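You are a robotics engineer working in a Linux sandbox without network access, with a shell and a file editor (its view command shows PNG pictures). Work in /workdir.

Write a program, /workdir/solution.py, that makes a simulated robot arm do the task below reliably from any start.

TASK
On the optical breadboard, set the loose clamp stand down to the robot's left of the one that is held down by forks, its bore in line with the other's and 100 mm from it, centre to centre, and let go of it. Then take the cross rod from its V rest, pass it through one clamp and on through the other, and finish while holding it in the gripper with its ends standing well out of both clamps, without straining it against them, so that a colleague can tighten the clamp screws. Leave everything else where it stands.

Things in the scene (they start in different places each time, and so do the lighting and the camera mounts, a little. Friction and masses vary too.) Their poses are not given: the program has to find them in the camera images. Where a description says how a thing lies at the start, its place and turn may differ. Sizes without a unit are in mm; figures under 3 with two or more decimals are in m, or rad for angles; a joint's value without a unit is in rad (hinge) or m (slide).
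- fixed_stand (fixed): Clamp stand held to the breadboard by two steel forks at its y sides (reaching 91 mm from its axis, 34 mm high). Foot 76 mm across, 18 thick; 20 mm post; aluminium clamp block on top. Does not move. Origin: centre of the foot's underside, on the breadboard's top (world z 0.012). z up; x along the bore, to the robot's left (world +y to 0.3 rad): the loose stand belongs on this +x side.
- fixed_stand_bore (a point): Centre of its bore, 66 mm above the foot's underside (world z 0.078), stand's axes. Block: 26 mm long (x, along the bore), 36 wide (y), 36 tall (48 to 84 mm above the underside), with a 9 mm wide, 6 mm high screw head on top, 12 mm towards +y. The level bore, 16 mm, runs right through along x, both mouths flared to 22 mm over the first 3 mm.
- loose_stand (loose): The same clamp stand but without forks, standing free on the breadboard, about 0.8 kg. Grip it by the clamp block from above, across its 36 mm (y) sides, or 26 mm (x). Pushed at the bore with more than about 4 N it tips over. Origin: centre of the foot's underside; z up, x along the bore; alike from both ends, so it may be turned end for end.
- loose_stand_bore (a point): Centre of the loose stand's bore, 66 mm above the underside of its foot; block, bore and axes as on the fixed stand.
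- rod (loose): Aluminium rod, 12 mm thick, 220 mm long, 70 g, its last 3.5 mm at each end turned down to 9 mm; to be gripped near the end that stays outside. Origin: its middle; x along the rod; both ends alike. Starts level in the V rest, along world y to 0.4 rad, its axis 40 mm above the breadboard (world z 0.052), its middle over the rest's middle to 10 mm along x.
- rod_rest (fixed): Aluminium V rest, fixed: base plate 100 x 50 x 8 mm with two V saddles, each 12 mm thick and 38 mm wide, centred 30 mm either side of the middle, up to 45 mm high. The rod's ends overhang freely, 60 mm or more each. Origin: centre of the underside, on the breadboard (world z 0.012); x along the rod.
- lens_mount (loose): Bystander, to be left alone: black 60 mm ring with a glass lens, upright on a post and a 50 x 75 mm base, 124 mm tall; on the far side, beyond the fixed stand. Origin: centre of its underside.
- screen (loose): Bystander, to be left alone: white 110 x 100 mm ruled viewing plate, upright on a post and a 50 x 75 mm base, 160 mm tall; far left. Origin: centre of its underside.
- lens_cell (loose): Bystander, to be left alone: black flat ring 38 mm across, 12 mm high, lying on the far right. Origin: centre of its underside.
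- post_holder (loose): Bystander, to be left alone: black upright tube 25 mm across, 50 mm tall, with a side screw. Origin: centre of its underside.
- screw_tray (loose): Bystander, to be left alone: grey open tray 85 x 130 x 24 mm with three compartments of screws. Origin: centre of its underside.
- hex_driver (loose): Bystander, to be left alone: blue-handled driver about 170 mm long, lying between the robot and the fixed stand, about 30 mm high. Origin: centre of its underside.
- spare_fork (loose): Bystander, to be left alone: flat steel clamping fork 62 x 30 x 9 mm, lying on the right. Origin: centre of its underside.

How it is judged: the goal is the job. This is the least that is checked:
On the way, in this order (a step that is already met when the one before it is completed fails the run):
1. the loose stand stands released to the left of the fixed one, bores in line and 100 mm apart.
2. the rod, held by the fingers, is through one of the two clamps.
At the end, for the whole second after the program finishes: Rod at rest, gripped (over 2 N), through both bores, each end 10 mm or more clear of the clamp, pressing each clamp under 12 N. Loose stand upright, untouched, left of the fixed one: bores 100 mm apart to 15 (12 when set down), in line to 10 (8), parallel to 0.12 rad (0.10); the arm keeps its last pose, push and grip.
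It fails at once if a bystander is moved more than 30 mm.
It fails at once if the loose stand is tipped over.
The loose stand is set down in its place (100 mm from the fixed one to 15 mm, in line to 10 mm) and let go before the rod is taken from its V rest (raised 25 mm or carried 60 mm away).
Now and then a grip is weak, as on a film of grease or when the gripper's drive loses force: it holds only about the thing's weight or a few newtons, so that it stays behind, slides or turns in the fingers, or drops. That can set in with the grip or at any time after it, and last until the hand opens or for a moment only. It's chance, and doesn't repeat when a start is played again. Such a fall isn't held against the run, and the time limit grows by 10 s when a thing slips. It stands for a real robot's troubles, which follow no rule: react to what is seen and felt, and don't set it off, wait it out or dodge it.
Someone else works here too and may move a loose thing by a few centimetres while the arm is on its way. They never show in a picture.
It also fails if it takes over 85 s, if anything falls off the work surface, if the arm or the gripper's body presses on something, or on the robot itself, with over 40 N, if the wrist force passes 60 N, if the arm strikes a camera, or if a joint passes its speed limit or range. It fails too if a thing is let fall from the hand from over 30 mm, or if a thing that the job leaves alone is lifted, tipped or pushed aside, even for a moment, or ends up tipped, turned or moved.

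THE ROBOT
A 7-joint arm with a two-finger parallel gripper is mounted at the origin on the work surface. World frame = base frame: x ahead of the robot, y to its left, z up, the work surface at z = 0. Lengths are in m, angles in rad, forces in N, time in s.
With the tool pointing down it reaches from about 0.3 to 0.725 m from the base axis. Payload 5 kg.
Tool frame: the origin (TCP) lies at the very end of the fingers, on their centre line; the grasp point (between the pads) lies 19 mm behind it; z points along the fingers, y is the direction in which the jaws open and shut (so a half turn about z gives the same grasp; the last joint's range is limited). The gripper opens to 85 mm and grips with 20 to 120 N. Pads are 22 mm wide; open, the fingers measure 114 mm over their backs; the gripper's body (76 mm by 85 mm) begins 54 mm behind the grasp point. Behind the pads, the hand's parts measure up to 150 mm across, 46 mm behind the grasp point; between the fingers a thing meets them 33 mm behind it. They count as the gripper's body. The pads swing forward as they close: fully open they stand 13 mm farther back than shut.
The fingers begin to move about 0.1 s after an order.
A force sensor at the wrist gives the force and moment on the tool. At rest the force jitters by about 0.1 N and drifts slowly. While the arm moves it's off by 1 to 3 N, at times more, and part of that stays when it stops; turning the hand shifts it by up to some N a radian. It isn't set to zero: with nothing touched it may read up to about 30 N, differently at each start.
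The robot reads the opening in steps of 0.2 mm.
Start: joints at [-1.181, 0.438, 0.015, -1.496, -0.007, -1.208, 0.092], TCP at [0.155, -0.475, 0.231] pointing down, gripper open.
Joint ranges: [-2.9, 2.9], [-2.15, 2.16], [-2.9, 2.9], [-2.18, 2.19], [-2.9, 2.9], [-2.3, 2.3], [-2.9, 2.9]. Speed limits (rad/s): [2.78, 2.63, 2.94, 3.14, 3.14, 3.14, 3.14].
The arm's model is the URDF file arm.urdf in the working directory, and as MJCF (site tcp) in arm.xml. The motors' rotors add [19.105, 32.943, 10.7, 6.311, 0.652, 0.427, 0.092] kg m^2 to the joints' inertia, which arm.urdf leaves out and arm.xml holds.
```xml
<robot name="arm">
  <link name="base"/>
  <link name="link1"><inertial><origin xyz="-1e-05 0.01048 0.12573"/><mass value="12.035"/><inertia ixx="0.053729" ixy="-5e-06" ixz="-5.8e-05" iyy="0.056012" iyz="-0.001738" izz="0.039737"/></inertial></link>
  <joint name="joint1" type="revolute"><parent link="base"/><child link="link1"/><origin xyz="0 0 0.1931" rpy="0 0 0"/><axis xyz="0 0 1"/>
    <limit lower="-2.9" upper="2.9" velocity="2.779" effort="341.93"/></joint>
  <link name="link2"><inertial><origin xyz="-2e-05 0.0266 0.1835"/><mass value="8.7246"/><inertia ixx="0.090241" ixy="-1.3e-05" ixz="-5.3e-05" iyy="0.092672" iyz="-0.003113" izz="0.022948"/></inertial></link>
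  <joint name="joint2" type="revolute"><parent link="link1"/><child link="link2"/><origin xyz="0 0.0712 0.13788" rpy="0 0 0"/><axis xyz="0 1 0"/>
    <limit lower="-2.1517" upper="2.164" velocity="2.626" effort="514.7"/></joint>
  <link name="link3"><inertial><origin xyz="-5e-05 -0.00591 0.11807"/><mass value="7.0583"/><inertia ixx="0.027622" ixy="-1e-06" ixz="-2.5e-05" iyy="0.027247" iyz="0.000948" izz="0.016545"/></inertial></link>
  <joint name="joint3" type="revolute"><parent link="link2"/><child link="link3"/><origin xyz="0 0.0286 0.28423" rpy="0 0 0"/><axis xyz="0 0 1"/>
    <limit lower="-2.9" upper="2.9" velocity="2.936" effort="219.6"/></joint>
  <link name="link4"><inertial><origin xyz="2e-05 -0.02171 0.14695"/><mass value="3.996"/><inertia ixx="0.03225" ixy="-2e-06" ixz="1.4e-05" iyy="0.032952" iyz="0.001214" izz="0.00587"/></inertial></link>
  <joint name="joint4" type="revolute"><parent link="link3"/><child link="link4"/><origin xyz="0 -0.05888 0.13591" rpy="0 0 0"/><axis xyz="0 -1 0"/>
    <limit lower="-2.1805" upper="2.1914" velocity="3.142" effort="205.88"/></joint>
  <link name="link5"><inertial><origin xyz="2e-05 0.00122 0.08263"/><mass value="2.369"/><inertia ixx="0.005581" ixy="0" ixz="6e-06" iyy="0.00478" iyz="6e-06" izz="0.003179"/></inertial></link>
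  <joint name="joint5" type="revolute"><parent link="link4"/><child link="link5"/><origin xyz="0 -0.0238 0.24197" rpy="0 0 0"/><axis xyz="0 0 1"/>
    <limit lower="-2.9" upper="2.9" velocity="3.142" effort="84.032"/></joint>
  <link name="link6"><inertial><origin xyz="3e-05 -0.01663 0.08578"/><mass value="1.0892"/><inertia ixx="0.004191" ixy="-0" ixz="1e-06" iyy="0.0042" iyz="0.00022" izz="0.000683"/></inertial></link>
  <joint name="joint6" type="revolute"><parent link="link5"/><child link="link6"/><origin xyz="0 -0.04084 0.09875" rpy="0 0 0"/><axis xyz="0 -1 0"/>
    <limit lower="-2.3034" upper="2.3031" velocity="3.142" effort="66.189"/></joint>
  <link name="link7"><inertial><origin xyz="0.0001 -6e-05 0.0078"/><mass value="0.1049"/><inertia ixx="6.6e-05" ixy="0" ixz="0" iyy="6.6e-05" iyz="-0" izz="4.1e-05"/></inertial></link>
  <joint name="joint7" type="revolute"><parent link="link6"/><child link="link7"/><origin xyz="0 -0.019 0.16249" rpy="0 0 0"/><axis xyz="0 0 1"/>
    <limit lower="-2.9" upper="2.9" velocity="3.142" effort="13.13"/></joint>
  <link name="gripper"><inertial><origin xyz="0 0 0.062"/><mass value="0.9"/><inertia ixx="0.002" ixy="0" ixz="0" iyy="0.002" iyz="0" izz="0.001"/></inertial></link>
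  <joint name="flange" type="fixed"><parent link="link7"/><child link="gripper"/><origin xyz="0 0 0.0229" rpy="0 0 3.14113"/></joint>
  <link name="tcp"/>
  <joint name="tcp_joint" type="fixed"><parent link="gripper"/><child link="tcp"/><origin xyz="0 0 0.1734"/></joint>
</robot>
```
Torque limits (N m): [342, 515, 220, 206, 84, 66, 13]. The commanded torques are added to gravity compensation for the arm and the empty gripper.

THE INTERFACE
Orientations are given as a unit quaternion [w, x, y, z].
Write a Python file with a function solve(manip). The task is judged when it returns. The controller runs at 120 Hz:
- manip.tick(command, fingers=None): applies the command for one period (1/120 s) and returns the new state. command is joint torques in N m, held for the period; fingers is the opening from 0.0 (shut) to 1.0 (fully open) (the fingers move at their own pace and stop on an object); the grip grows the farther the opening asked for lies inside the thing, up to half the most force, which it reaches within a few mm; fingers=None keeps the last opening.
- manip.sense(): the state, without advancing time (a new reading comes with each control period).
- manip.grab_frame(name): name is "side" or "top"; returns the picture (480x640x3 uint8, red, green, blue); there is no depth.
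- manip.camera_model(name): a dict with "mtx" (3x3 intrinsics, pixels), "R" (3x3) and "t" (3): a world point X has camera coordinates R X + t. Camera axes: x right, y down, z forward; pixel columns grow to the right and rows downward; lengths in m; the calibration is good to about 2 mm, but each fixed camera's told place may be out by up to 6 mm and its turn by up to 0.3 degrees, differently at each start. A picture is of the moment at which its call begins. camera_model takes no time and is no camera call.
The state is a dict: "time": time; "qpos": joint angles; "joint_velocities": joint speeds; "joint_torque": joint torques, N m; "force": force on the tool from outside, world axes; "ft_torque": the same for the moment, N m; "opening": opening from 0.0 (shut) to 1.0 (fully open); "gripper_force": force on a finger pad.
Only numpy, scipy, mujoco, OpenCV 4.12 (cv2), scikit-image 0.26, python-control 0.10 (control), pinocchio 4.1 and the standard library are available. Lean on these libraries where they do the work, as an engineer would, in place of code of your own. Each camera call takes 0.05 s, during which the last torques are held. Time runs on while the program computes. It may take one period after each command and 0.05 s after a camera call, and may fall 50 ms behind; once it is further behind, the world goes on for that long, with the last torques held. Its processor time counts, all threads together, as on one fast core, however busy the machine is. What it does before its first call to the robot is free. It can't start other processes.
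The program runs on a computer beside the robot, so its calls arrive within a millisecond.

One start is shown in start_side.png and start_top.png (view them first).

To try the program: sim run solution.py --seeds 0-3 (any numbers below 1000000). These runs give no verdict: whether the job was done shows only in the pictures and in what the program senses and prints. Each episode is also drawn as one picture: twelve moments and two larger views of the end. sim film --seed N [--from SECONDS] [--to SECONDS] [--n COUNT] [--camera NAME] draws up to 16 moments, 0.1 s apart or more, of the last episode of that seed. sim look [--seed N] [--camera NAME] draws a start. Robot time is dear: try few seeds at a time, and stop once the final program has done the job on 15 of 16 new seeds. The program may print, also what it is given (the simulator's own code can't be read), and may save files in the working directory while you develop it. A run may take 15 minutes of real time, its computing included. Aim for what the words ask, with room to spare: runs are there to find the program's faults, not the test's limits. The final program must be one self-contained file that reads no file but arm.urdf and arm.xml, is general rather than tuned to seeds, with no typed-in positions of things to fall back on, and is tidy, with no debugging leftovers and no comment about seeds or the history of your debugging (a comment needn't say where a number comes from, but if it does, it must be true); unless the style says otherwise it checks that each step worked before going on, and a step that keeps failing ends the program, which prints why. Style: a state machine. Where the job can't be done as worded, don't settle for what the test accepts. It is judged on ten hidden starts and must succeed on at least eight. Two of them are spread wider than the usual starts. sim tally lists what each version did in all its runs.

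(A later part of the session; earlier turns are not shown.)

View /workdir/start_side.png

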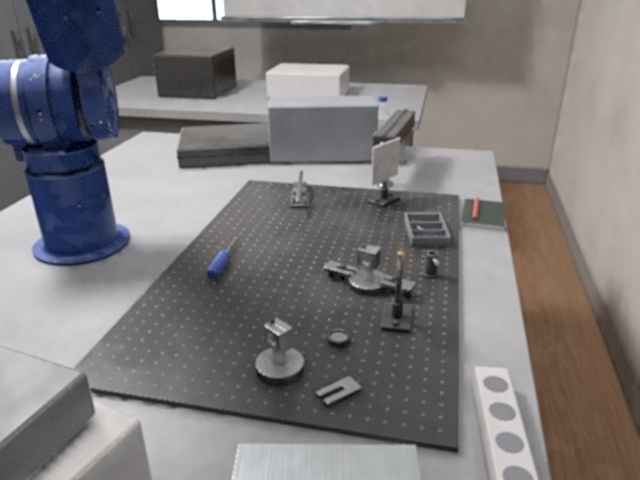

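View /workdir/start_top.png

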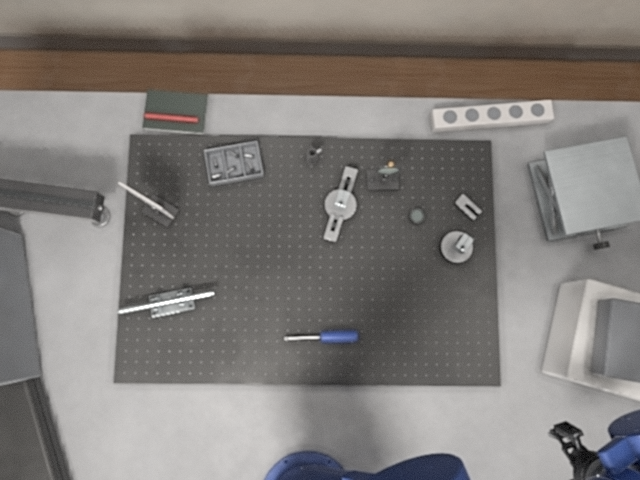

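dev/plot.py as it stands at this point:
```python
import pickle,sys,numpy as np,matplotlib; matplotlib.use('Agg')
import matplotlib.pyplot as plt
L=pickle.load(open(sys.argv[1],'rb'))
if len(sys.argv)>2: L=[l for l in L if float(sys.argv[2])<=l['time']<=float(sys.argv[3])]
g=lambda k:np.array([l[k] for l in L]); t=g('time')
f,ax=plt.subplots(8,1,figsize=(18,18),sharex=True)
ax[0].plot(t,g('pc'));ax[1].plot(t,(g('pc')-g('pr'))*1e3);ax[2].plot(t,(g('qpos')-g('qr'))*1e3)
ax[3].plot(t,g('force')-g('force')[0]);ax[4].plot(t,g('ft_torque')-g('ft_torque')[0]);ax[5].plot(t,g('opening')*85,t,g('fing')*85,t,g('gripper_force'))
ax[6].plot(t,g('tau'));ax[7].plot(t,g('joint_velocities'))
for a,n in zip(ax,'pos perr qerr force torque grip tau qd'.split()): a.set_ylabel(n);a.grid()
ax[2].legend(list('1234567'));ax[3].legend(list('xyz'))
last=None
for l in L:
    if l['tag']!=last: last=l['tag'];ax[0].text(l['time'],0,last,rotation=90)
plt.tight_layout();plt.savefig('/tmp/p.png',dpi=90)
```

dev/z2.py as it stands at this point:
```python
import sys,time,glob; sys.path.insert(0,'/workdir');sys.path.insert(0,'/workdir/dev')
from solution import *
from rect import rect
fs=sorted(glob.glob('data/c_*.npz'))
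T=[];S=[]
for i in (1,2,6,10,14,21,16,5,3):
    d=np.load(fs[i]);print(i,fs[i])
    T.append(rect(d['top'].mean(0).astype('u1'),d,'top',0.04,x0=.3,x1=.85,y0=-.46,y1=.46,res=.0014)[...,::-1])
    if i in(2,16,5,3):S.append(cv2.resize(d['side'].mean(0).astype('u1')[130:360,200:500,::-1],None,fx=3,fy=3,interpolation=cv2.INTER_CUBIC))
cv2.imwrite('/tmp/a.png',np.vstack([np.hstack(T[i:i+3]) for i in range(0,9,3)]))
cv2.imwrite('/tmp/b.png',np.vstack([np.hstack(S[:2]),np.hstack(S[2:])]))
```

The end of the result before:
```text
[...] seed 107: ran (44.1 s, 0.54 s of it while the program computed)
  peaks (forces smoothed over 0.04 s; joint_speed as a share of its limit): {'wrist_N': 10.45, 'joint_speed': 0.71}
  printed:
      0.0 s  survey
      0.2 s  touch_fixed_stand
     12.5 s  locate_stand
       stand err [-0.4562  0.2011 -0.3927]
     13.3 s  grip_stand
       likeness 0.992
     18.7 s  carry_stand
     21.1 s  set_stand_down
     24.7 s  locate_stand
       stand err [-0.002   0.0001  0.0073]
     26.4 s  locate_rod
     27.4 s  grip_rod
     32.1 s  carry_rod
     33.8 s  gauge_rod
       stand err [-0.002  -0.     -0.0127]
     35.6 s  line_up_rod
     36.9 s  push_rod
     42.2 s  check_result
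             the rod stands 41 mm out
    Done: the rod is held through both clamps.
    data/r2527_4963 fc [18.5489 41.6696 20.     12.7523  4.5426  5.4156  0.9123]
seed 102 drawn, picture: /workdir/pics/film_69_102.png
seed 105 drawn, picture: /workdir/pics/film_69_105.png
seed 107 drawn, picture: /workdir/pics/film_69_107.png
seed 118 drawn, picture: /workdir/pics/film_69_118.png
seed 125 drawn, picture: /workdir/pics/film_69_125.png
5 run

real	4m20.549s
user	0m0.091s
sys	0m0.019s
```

```bash
cd /workdir; python - <<'E'
import pickle,numpy as np,glob,cv2
np.set_printoptions(precision=3,suppress=True,linewidth=200)
f='data/r8699_9214.pkl'
A=pickle.load(open(f,'rb'))
fixed=pickle.load(open(f[:-3]+'fr','rb'))[3];al=np.array([np.cos(fixed[2]),np.sin(fixed[2]),0]);ac=np.cross([0,0,1],al);B=np.array([al,ac,[0,0,1]])
for l in A:
    if 36.85<l['time']<37.0 or 60.2<l['time']<60.32:
        W=np.r_[l['force'],l['ft_torque']]-l['zero'];print(l['time'],(B@(l['pc']-[*fixed[:2],.078])+[.202,0,0])*1e3,l['pose'][3:],B@W[:3],B@W[3:],round(l['gripper_force'],1))
cv2.imwrite('/tmp/a.png',np.vstack([cv2.imread(f'data/{n}.png') for n in('r8699_9214','r2005_5500','r1960_5722')]))
E
python dev/plot.py data/r1960_5722.pkl 29 38
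```

View /tmp/a.png

View /tmp/p.png

```text
36.8583 [-10.56   -3.29   -8.386] [ 1.573 -0.373  0.   ] [-0.371 -0.212 -0.124] [ 0.015  0.001 -0.013] 58.3
36.8667 [-10.396  -3.285  -8.388] [ 1.573 -0.373  0.   ] [-0.052 -0.242 -0.112] [ 0.015 -0.009 -0.003] 58.3
36.875 [-10.226  -3.295  -8.376] [ 1.573 -0.373  0.   ] [-0.155 -0.422  0.145] [-0.002 -0.008 -0.004] 58.3
36.8833 [-10.066  -3.29   -8.37 ] [ 1.573 -0.373  0.   ] [-0.125 -0.348 -0.117] [ 0.003 -0.006 -0.008] 58.3
36.8917 [-9.906 -3.295 -8.365] [ 1.573 -0.373  0.   ] [-0.237 -0.074  0.043] [ 0.006  0.002 -0.001] 58.3
36.9 [-9.74  -3.301 -8.363] [ 1.573 -0.373  0.   ] [-0.075 -0.178  0.159] [-0.016 -0.003  0.003] 58.3
36.9083 [-9.582 -3.294 -8.367] [ 1.573 -0.373  0.   ] [-0.037 -0.234  0.135] [-0.005  0.014 -0.005] 58.3
36.9167 [-9.408 -3.293 -8.373] [ 1.573 -0.373  0.   ] [-0.175  0.097 -0.111] [ 0.012  0.021 -0.007] 58.3
36.925 [-9.231 -3.291 -8.379] [ 1.573 -0.373  0.   ] [-0.071 -0.012 -0.327] [ 0.014  0.011 -0.004] 58.3
36.9333 [-9.07  -3.287 -8.381] [ 1.573 -0.373  0.   ] [-1.531  0.119 -0.688] [ 0.005  0.361 -0.129] 58.4
36.9417 [-8.968 -3.314 -8.351] [ 1.573 -0.373  0.   ] [-3.744  0.123 -0.619] [ 0.011  0.697 -0.257] 58.4
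36.95 [-8.887 -3.342 -8.316] [ 1.573 -0.373  0.   ] [-5.345 -0.23  -0.289] [-0.021  0.899 -0.34 ] 58.4
36.9583 [-8.813 -3.379 -8.279] [ 1.573 -0.373  0.   ] [-6.843 -0.164 -0.134] [-0.034  1.156 -0.429] 58.4
36.9667 [-8.721 -3.408 -8.261] [ 1.573 -0.373  0.   ] [-8.379 -0.429 -0.133] [-0.054  1.401 -0.522] 58.4
36.975 [-8.559 -3.398 -8.272] [ 1.573 -0.373  0.   ] [-8.857  0.616 -0.134] [-0.001  1.662 -0.676] 58.3
36.9833 [-8.493 -3.439 -8.293] [ 1.573 -0.373  0.   ] [-4.186 -1.213  0.441] [-0.117  0.942 -0.387] 58.4
36.9917 [-8.463 -3.373 -8.367] [ 1.573 -0.373  0.   ] [ 0.492 -2.408  0.219] [-0.216 -0.062 -0.024] 58.3
60.2083 [-10.43   -3.275  -8.379] [ 1.573 -0.373  0.   ] [-0.649  0.048  0.248] [-0.008  0.009 -0.014] 58.3
60.2167 [-10.245  -3.261  -8.4  ] [ 1.573 -0.373  0.   ] [-0.47   0.022  0.207] [ 0.002 -0.011 -0.01 ] 58.3
60.225 [-10.057  -3.265  -8.409] [ 1.573 -0.373  0.   ] [-0.315 -0.061  0.104] [ 0.008 -0.014 -0.008] 58.3
60.2333 [-9.872 -3.267 -8.411] [ 1.573 -0.373  0.   ] [ 0.02  -0.125 -0.218] [ 0.013 -0.04   0.013] 58.3
60.2417 [-9.707 -3.282 -8.391] [ 1.573 -0.373  0.   ] [-0.036 -0.292  0.219] [-0.007 -0.026 -0.009] 58.3
60.25 [-9.553 -3.281 -8.379] [ 1.573 -0.373  0.   ] [-0.066 -0.223  0.154] [-0.01  -0.018  0.003] 58.3
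60.2583 [-9.412 -3.288 -8.367] [ 1.573 -0.373  0.   ] [-0.816  0.025  0.029] [-0.008  0.165 -0.07 ] 58.3
60.2667 [-9.309 -3.289 -8.362] [ 1.573 -0.373  0.   ] [-3.191  0.028  0.034] [-0.021  0.555 -0.226] 58.4
60.275 [-9.225 -3.309 -8.343] [ 1.573 -0.373  0.   ] [-4.779  0.103  0.113] [-0.022  0.834 -0.321] 58.4
60.2833 [-9.129 -3.341 -8.327] [ 1.573 -0.373  0.   ] [-6.653  0.014  0.005] [-0.013  1.125 -0.423] 58.4
60.2917 [-9.035 -3.387 -8.294] [ 1.573 -0.373  0.   ] [-8.583 -0.024 -0.005] [-0.046  1.471 -0.557] 58.4
60.3 [-8.876 -3.389 -8.283] [ 1.573 -0.373  0.   ] [-8.52   0.844  0.13 ] [-0.014  1.609 -0.664] 58.3
60.3083 [-8.818 -3.442 -8.281] [ 1.573 -0.373  0.   ] [-3.898 -1.179  0.956] [-0.12   0.827 -0.325] 58.4
60.3167 [-8.857 -3.39  -8.334] [ 1.573 -0.373  0.   ] [-2.592 -2.725  1.11 ] [-0.238  0.387 -0.198] 58.4
```

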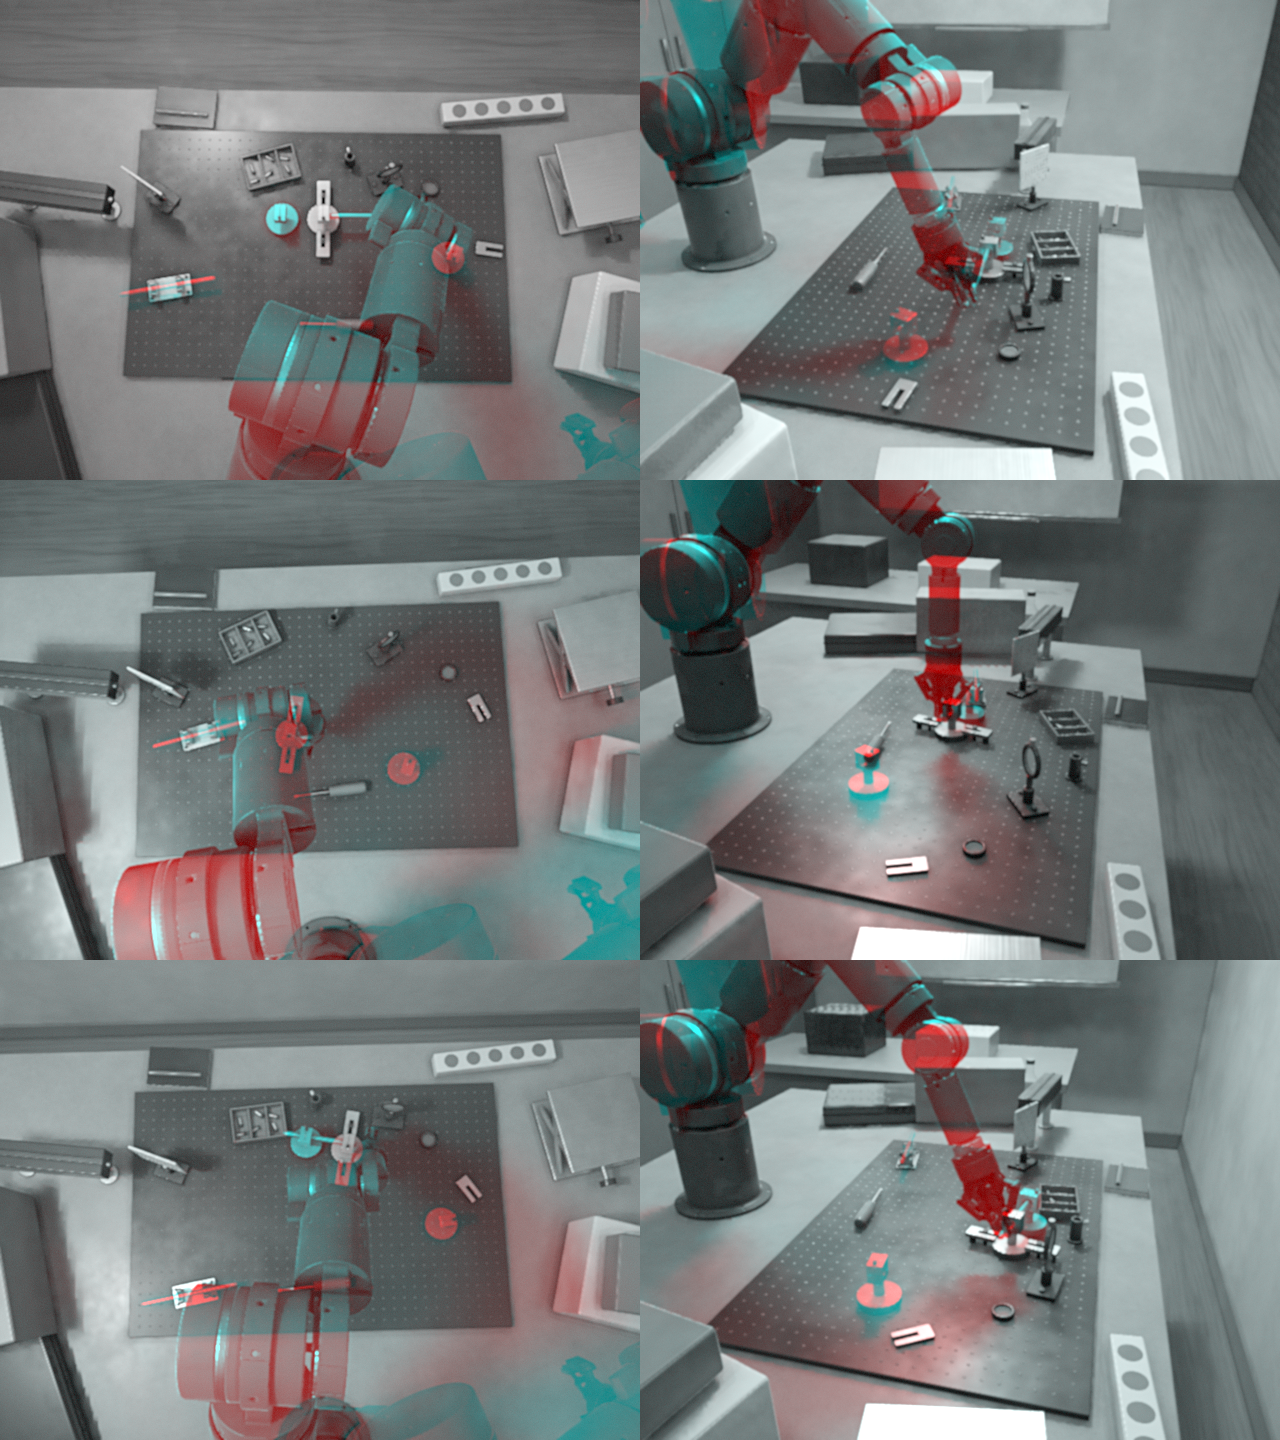

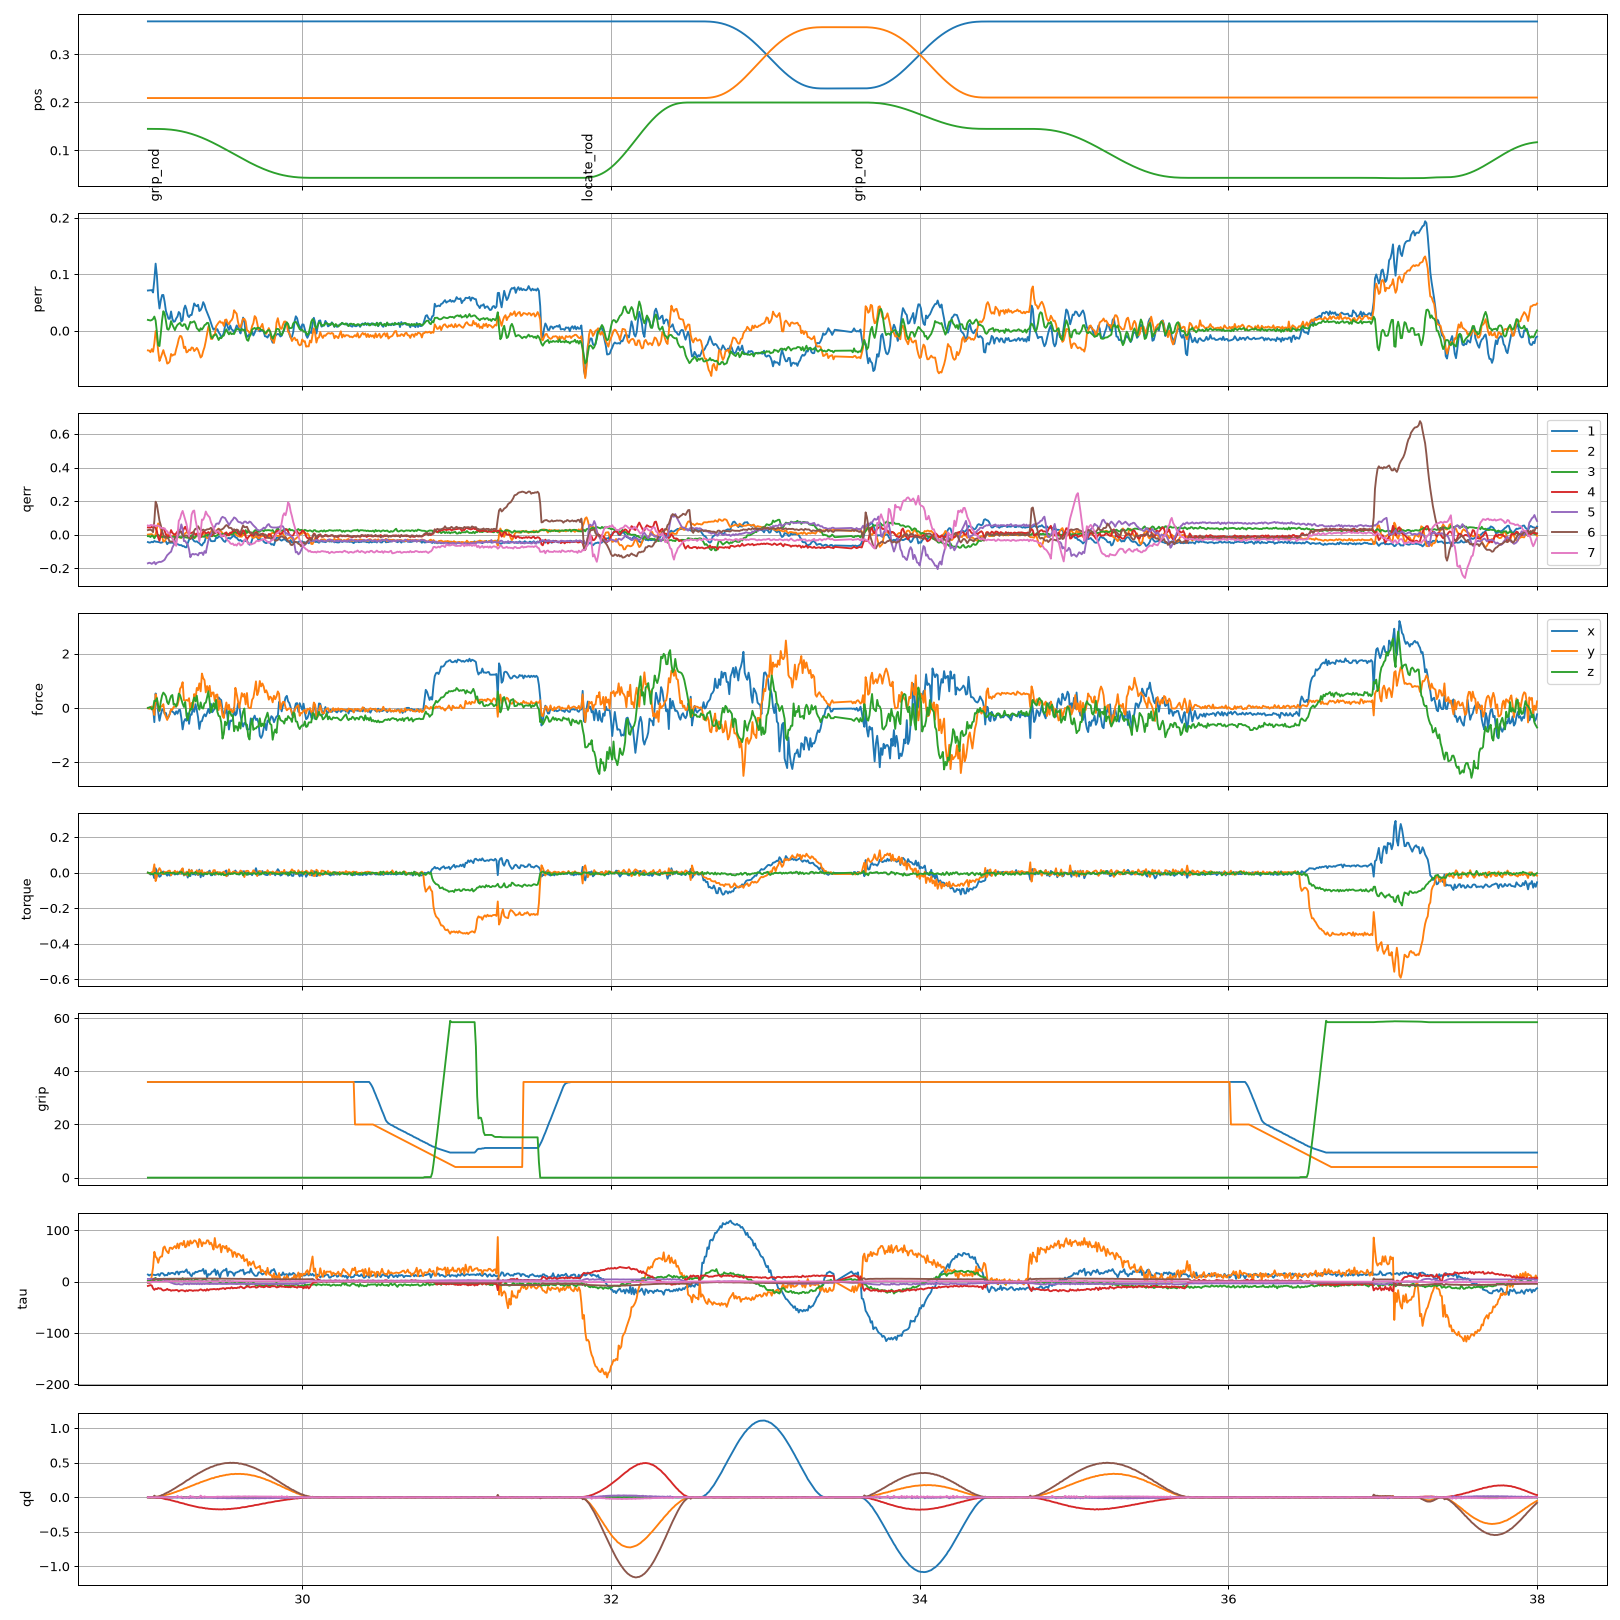

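```bash
cd /workdir; python - <<'E'
import pickle,numpy as np,glob,os
np.set_printoptions(precision=2,suppress=True,linewidth=200)
for f in sorted(glob.glob('data/r*.pkl'),key=os.path.getmtime):
    A=pickle.load(open(f,'rb'))
    fixed=pickle.load(open(f[:-3]+'fr','rb'))[3];al=np.array([np.cos(fixed[2]),np.sin(fixed[2]),0]);ac=np.cross([0,0,1],al);B=np.array([al,ac,[0,0,1]])
    L=[l for l in A if l['tag'] in('insert_rod','push_rod')]
    if not L: continue
    W=np.array([np.r_[l['force'],l['ft_torque']]-l['zero'] for l in L]);s=np.array([(l['pc'][:2]-fixed[:2])@al[:2]+.202 for l in L])*1e3
    F=W[:,:3]@B.T;M=W[:,3:]@B.T;z=np.array([l['pc'][2] for l in L]);out=[]
    for a,b in((-16,-4),(84,96)):
        k=np.where((s>a)&(s<b)&(z<.072))[0]
        if len(k)==0: continue
        j=k[M[k,1].argmax()];out.append(f"s={s[j]:5.1f} Fx={F[j,0]:5.1f} M={M[j,1]:.2f} n={(M[k,1]>.1).sum()}")
    k=(s>10)&(s<70)
    print(f[5:-4].ljust(12),'lean %.2f pitch %.4f'%(abs(L[-1]['pose'][4]),L[-1]['pose'][5]),out,np.median(M[k],0) if k.any() else '')
E
cat > /tmp/c.py <<'E'
import mujoco,numpy as np
for kind in('box','mesh'):
  for n in(8,12,16):
    g='';a=''
    for i in range(n):
        t=2*np.pi*i/n
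        if kind=='box': g+=f'<geom type="box" size=".010 {.012*np.tan(np.pi/n)} .003" pos="0 {-.011*np.sin(t)} {.011*np.cos(t)}" euler="{t} 0 0"/>'
        else:
            v=[(x,r*np.cos(u)/np.cos(np.pi/n),r*np.sin(u)/np.cos(np.pi/n)) for u in(t,t+2*np.pi/n) for x,r in((-.013,.011),(-.01,.008),(.01,.008),(.013,.011),(-.013,.017),(.013,.017))]
            a+=f'<mesh name="m{i}" vertex="{" ".join(map(str,np.ravel(v)))}"/>';g+=f'<geom type="mesh" mesh="m{i}"/>'
    for flag in('','<flag nativeccd="disable"/>'):
        m=mujoco.MjModel.from_xml_string(f'<mujoco><compiler angle="radian"/><option>{flag}</option><asset>{a}</asset><worldbody>{g}<body><freejoint/><geom type="cylinder" size=".006 .1065" euler="0 1.5707963 0"/><geom type="cylinder" size=".0045 .11" euler="0 1.5707963 0"/></body></worldbody></mujoco>');d=mujoco.MjData(m)
        r=np.random.default_rng(0);hits=[]
        for k in range(20000):
            s=r.uniform(-.014,0);d.qpos[:3]=[s-.11,*r.uniform(-.0007,.0007,2)];d.qpos[3:]=[1,r.uniform(-.3,.3),*r.normal(0,.001,2)];mujoco.mj_forward(m,d)
            if d.ncon: hits.append((round(s*1e3,1),round(d.contact.dist[0]*1e3,2),d.contact.frame[0][:3].round(1)))
        print(kind,n,flag,len(hits),hits[:3])
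E
python /tmp/c.py
```

```text
r9208_4293   lean 0.00 pitch -0.0026 ['s=-10.1 Fx= -0.3 M=0.03 n=0', 's= 94.5 Fx= -0.2 M=0.03 n=0'] [-0.  0.  0.]
r1107_4202   lean 0.14 pitch 0.0043 ['s= -9.3 Fx= -3.9 M=0.74 n=2', 's= 90.2 Fx= -0.3 M=0.03 n=0'] [-0. -0.  0.]
r1348_3812   lean 0.00 pitch 0.0044 ['s= -7.9 Fx= -5.3 M=0.92 n=3'] 
r744_4049    lean 0.00 pitch -0.0035 ['s= -9.1 Fx=  0.2 M=0.07 n=0', 's= 89.8 Fx= -2.8 M=0.49 n=2'] [-0.01  0.01 -0.01]
r1657_4306   lean 0.00 pitch 0.0027 ['s= -8.1 Fx= -1.4 M=0.34 n=2', 's= 92.2 Fx= -1.0 M=0.08 n=0'] [-0.   -0.01 -0.  ]
r3231_5117   lean 0.00 pitch -0.0027 ['s= -6.9 Fx= -4.6 M=0.93 n=3', 's= 93.2 Fx= -0.9 M=0.17 n=1'] [-0.01 -0.01 -0.01]
r1232_4048   lean 0.32 pitch 0.0001 ['s=-15.4 Fx= -0.1 M=0.02 n=0', 's= 90.6 Fx= -0.5 M=0.04 n=0'] [-0.01  0.01  0.  ]
r9376_4340   lean 0.00 pitch 0.0051 ['s= -9.1 Fx= -0.9 M=0.27 n=1', 's= 89.2 Fx= -1.7 M=0.29 n=2'] [-0.01  0.    0.  ]
r1531_4812   lean 0.00 pitch 0.0009 ['s=-12.1 Fx= -0.1 M=0.02 n=0', 's= 94.5 Fx= -0.5 M=0.02 n=0'] [ 0. -0.  0.]
r4165_4854   lean 0.00 pitch 0.0000 ['s= -7.7 Fx= -0.6 M=0.02 n=0', 's= 95.8 Fx= -0.5 M=0.03 n=0'] [-0.  0. -0.]
r1373_5130   lean 0.24 pitch 0.0000 ['s=-13.5 Fx= -0.3 M=0.05 n=0', 's= 87.2 Fx= -0.3 M=0.03 n=0'] [0.   0.   0.01]
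r2522_5005   lean 0.00 pitch 0.0000 ['s=-14.6 Fx=  0.2 M=0.02 n=0', 's= 95.2 Fx= -0.3 M=0.02 n=0'] [-0.  0. -0.]
r1107_6167   lean 0.07 pitch 0.0000 ['s= -4.3 Fx= -0.5 M=0.05 n=0', 's= 92.3 Fx= -0.5 M=0.04 n=0'] [-0.  0.  0.]
r9208_7691   lean 0.00 pitch 0.0000 ['s=-10.2 Fx= -0.6 M=0.04 n=0', 's= 85.1 Fx= -0.7 M=0.05 n=0'] [ 0.01  0.01 -0.  ]
r3231_5766   lean 0.00 pitch 0.0000 ['s= -6.1 Fx= -0.6 M=0.03 n=0', 's= 85.4 Fx= -0.7 M=0.04 n=0'] [-0.  0. -0.]
r9376_7263   lean 0.00 pitch -0.0012 ['s=-15.9 Fx= -0.6 M=0.04 n=0', 's= 86.9 Fx= -0.6 M=0.03 n=0'] [-0.  0.  0.]
r1232_7471   lean 0.23 pitch 0.0000 ['s=-13.6 Fx= -0.9 M=0.06 n=0', 's= 95.7 Fx= -0.6 M=0.03 n=0'] [0.   0.01 0.01]
r1657_7761   lean 0.00 pitch 0.0000 ['s=-14.4 Fx= -0.3 M=0.03 n=0', 's= 94.1 Fx=  0.3 M=0.02 n=0'] [ 0. -0.  0.]
r1373_6780   lean 0.24 pitch 0.0000 ['s= -9.5 Fx= -0.9 M=0.03 n=0', 's= 91.4 Fx= -0.4 M=0.03 n=0'] [ 0. -0.  0.]
r2005_5500   lean 0.00 pitch -0.0004 ['s=-11.9 Fx=  0.1 M=0.04 n=0', 's= 86.0 Fx= -0.1 M=0.03 n=0'] [-0.01  0.   -0.01]
r2527_4963   lean 0.45 pitch 0.0000 ['s= -7.8 Fx= -0.3 M=0.05 n=0', 's= 89.7 Fx= -0.2 M=0.04 n=0'] [-0.    0.   -0.01]
r1960_5722   lean 0.45 pitch 0.0000 ['s=-12.9 Fx= -0.2 M=0.02 n=0', 's= 88.4 Fx= -0.9 M=0.03 n=0'] [ 0.  0. -0.]
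r8699_9214   lean 0.37 pitch 0.0000 ['s= -8.3 Fx=-11.3 M=1.85 n=29'] 
box 8  0 []
box 8 <flag nativeccd="disable"/> 0 []
box 12  0 []
box 12 <flag nativeccd="disable"/> 0 []
box 16  0 []
box 16 <flag nativeccd="disable"/> 0 []
mesh 8  0 []
mesh 8 <flag nativeccd="disable"/> 0 []
mesh 12  0 []
mesh 12 <flag nativeccd="disable"/> 0 []
mesh 16  0 []
mesh 16 <flag nativeccd="disable"/> 0 []
```

```bash
cd /workdir; cat > dev/probe.py <<'E'
import sys; sys.path.insert(0,'/workdir/dev')
import numpy as np, run
S=run.S
def solve(manip):
    def patch(job):
        def push_rod():
            a=job.arm; B=np.array([job.along,job.across,S.UP]); ok=None
            for off in[(0,0),(0,1.2),(0,-1.2),(1.2,0),(-1.2,0)]:
                o=1e-3*(off[0]*job.across+off[1]*S.UP)
                a.move(*job.rod_hand(job.on_bore(-0.017)+o),speed=.05);a.tare()
                f=a.creep(job.along,0.014,0.02,lambda:a.force(5)>4)
                print(off,'pass' if f is None else 'block %.1f'%(1e3*job.tip_station),B@a.wrench(20)[3:])
                if f is None and ok is None: ok=o
                a.move(*job.rod_hand(job.on_bore(-0.017)+o),speed=.05)
            if ok is None: return None
            a.move(*job.rod_hand(job.on_bore(-0.017)+ok),speed=.05);a.move(*job.rod_hand(job.on_bore(0.005)+ok),speed=.03)
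            home=a.pose
            for d,n,ax in((job.across,'across',2),(S.UP,'up',1)):
                for s in(1,-1):
                    a.tare();rec=[]
                    def st():
                        m=(B@a.wrench(7)[3:])[ax];rec.append(((a.position-home[:3]+ok)@d*1e3,m));return abs(m)>.2
                    a.creep(s*d,0.006,0.004,st);a.move(home[:3],speed=.01)
                    r=np.array(rec);print(n,s,[round(r[np.argmax(abs(r[:,1])>t),0],2) for t in(.04,.08,.14,.2)])
            return None
        job.push_rod=push_rod
    run.solve(manip,patch)
E
sim run dev/probe.py --seeds 105,4 | grep -v " s  "
```

```text
seed 105: ran (56.43 s, 0.62 s of it while the program computed)
  peaks (forces smoothed over 0.04 s; joint_speed as a share of its limit): {'wrist_N': 10.64, 'joint_speed': 0.71}; upsets: ['loose_stand was moved 29 mm at 1.7 s']
  printed:
       stand err [-0.3755  0.0684 -0.2732]
       likeness 0.993
       stand err [-0.0016 -0.0003 -0.0132]
       stand err [-0.0016 -0.0003 -0.0132]
    (0, 0) block -8.8 [-0.0735 -0.0309 -0.0565]
    (0, 1.2) pass [-0.0494 -0.0144 -0.0547]
    (0, -1.2) block -8.9 [-0.0537  0.9717 -0.4085]
    (1.2, 0) block -8.9 [-0.0697  1.0012 -0.4315]
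    (-1.2, 0) pass [ 0.0025 -0.0281 -0.0136]
    across 1 [np.float64(0.52), np.float64(1.1), np.float64(1.78), np.float64(2.53)]
    across -1 [np.float64(-3.53), np.float64(-4.88), np.float64(-5.82), np.float64(0.01)]
    up 1 [np.float64(3.45), np.float64(4.6), np.float64(6.26), np.float64(1.19)]
    up -1 [np.float64(0.02), np.float64(-0.94), np.float64(-2.14), np.float64(-3.61)]
    Done: the rod is held through both clamps.
    data/r8699_6445 fc [17.4848 41.9747 20.     12.171   4.2984  5.2099  0.8571]
seed 4: ran (57.13 s, 0.65 s of it while the program computed)
  peaks (forces smoothed over 0.04 s; joint_speed as a share of its limit): {'wrist_N': 9.94, 'joint_speed': 0.71}
  printed:
       stand err [-0.3354  0.0504 -1.4175]
       likeness 0.995
       stand err [ 0.0003 -0.0003 -0.0343]
       stand err [ 0.0005 -0.0003 -0.0143]
    (0, 0) pass [ 0.0083 -0.001  -0.0019]
    (0, 1.2) pass [ 0.0032 -0.009  -0.0013]
    (0, -1.2) block -8.4 [-0.0084  0.5538 -0.0107]
    (1.2, 0) block -8.3 [-0.0432  0.001  -0.04  ]
    (-1.2, 0) pass [ 0.0077 -0.0074  0.0003]
    across 1 [np.float64(1.11), np.float64(1.63), np.float64(2.43), np.float64(3.26)]
    across -1 [np.float64(-2.77), np.float64(-3.32), np.float64(-4.2), np.float64(-4.89)]
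    up 1 [np.float64(4.17), np.float64(5.15), np.float64(0.01), np.float64(0.01)]
    up -1 [np.float64(-1.6), np.float64(-2.56), np.float64(-4.73), np.float64(-5.3)]
    Done: the rod is held through both clamps.
    data/r1348_6525 fc [18.9793 40.7417 20.     12.078   4.4502  5.2107  0.8945]
seed 4 drawn, picture: /workdir/pics/film_71_4.png
seed 105 drawn, picture: /workdir/pics/film_71_105.png
2 run
```

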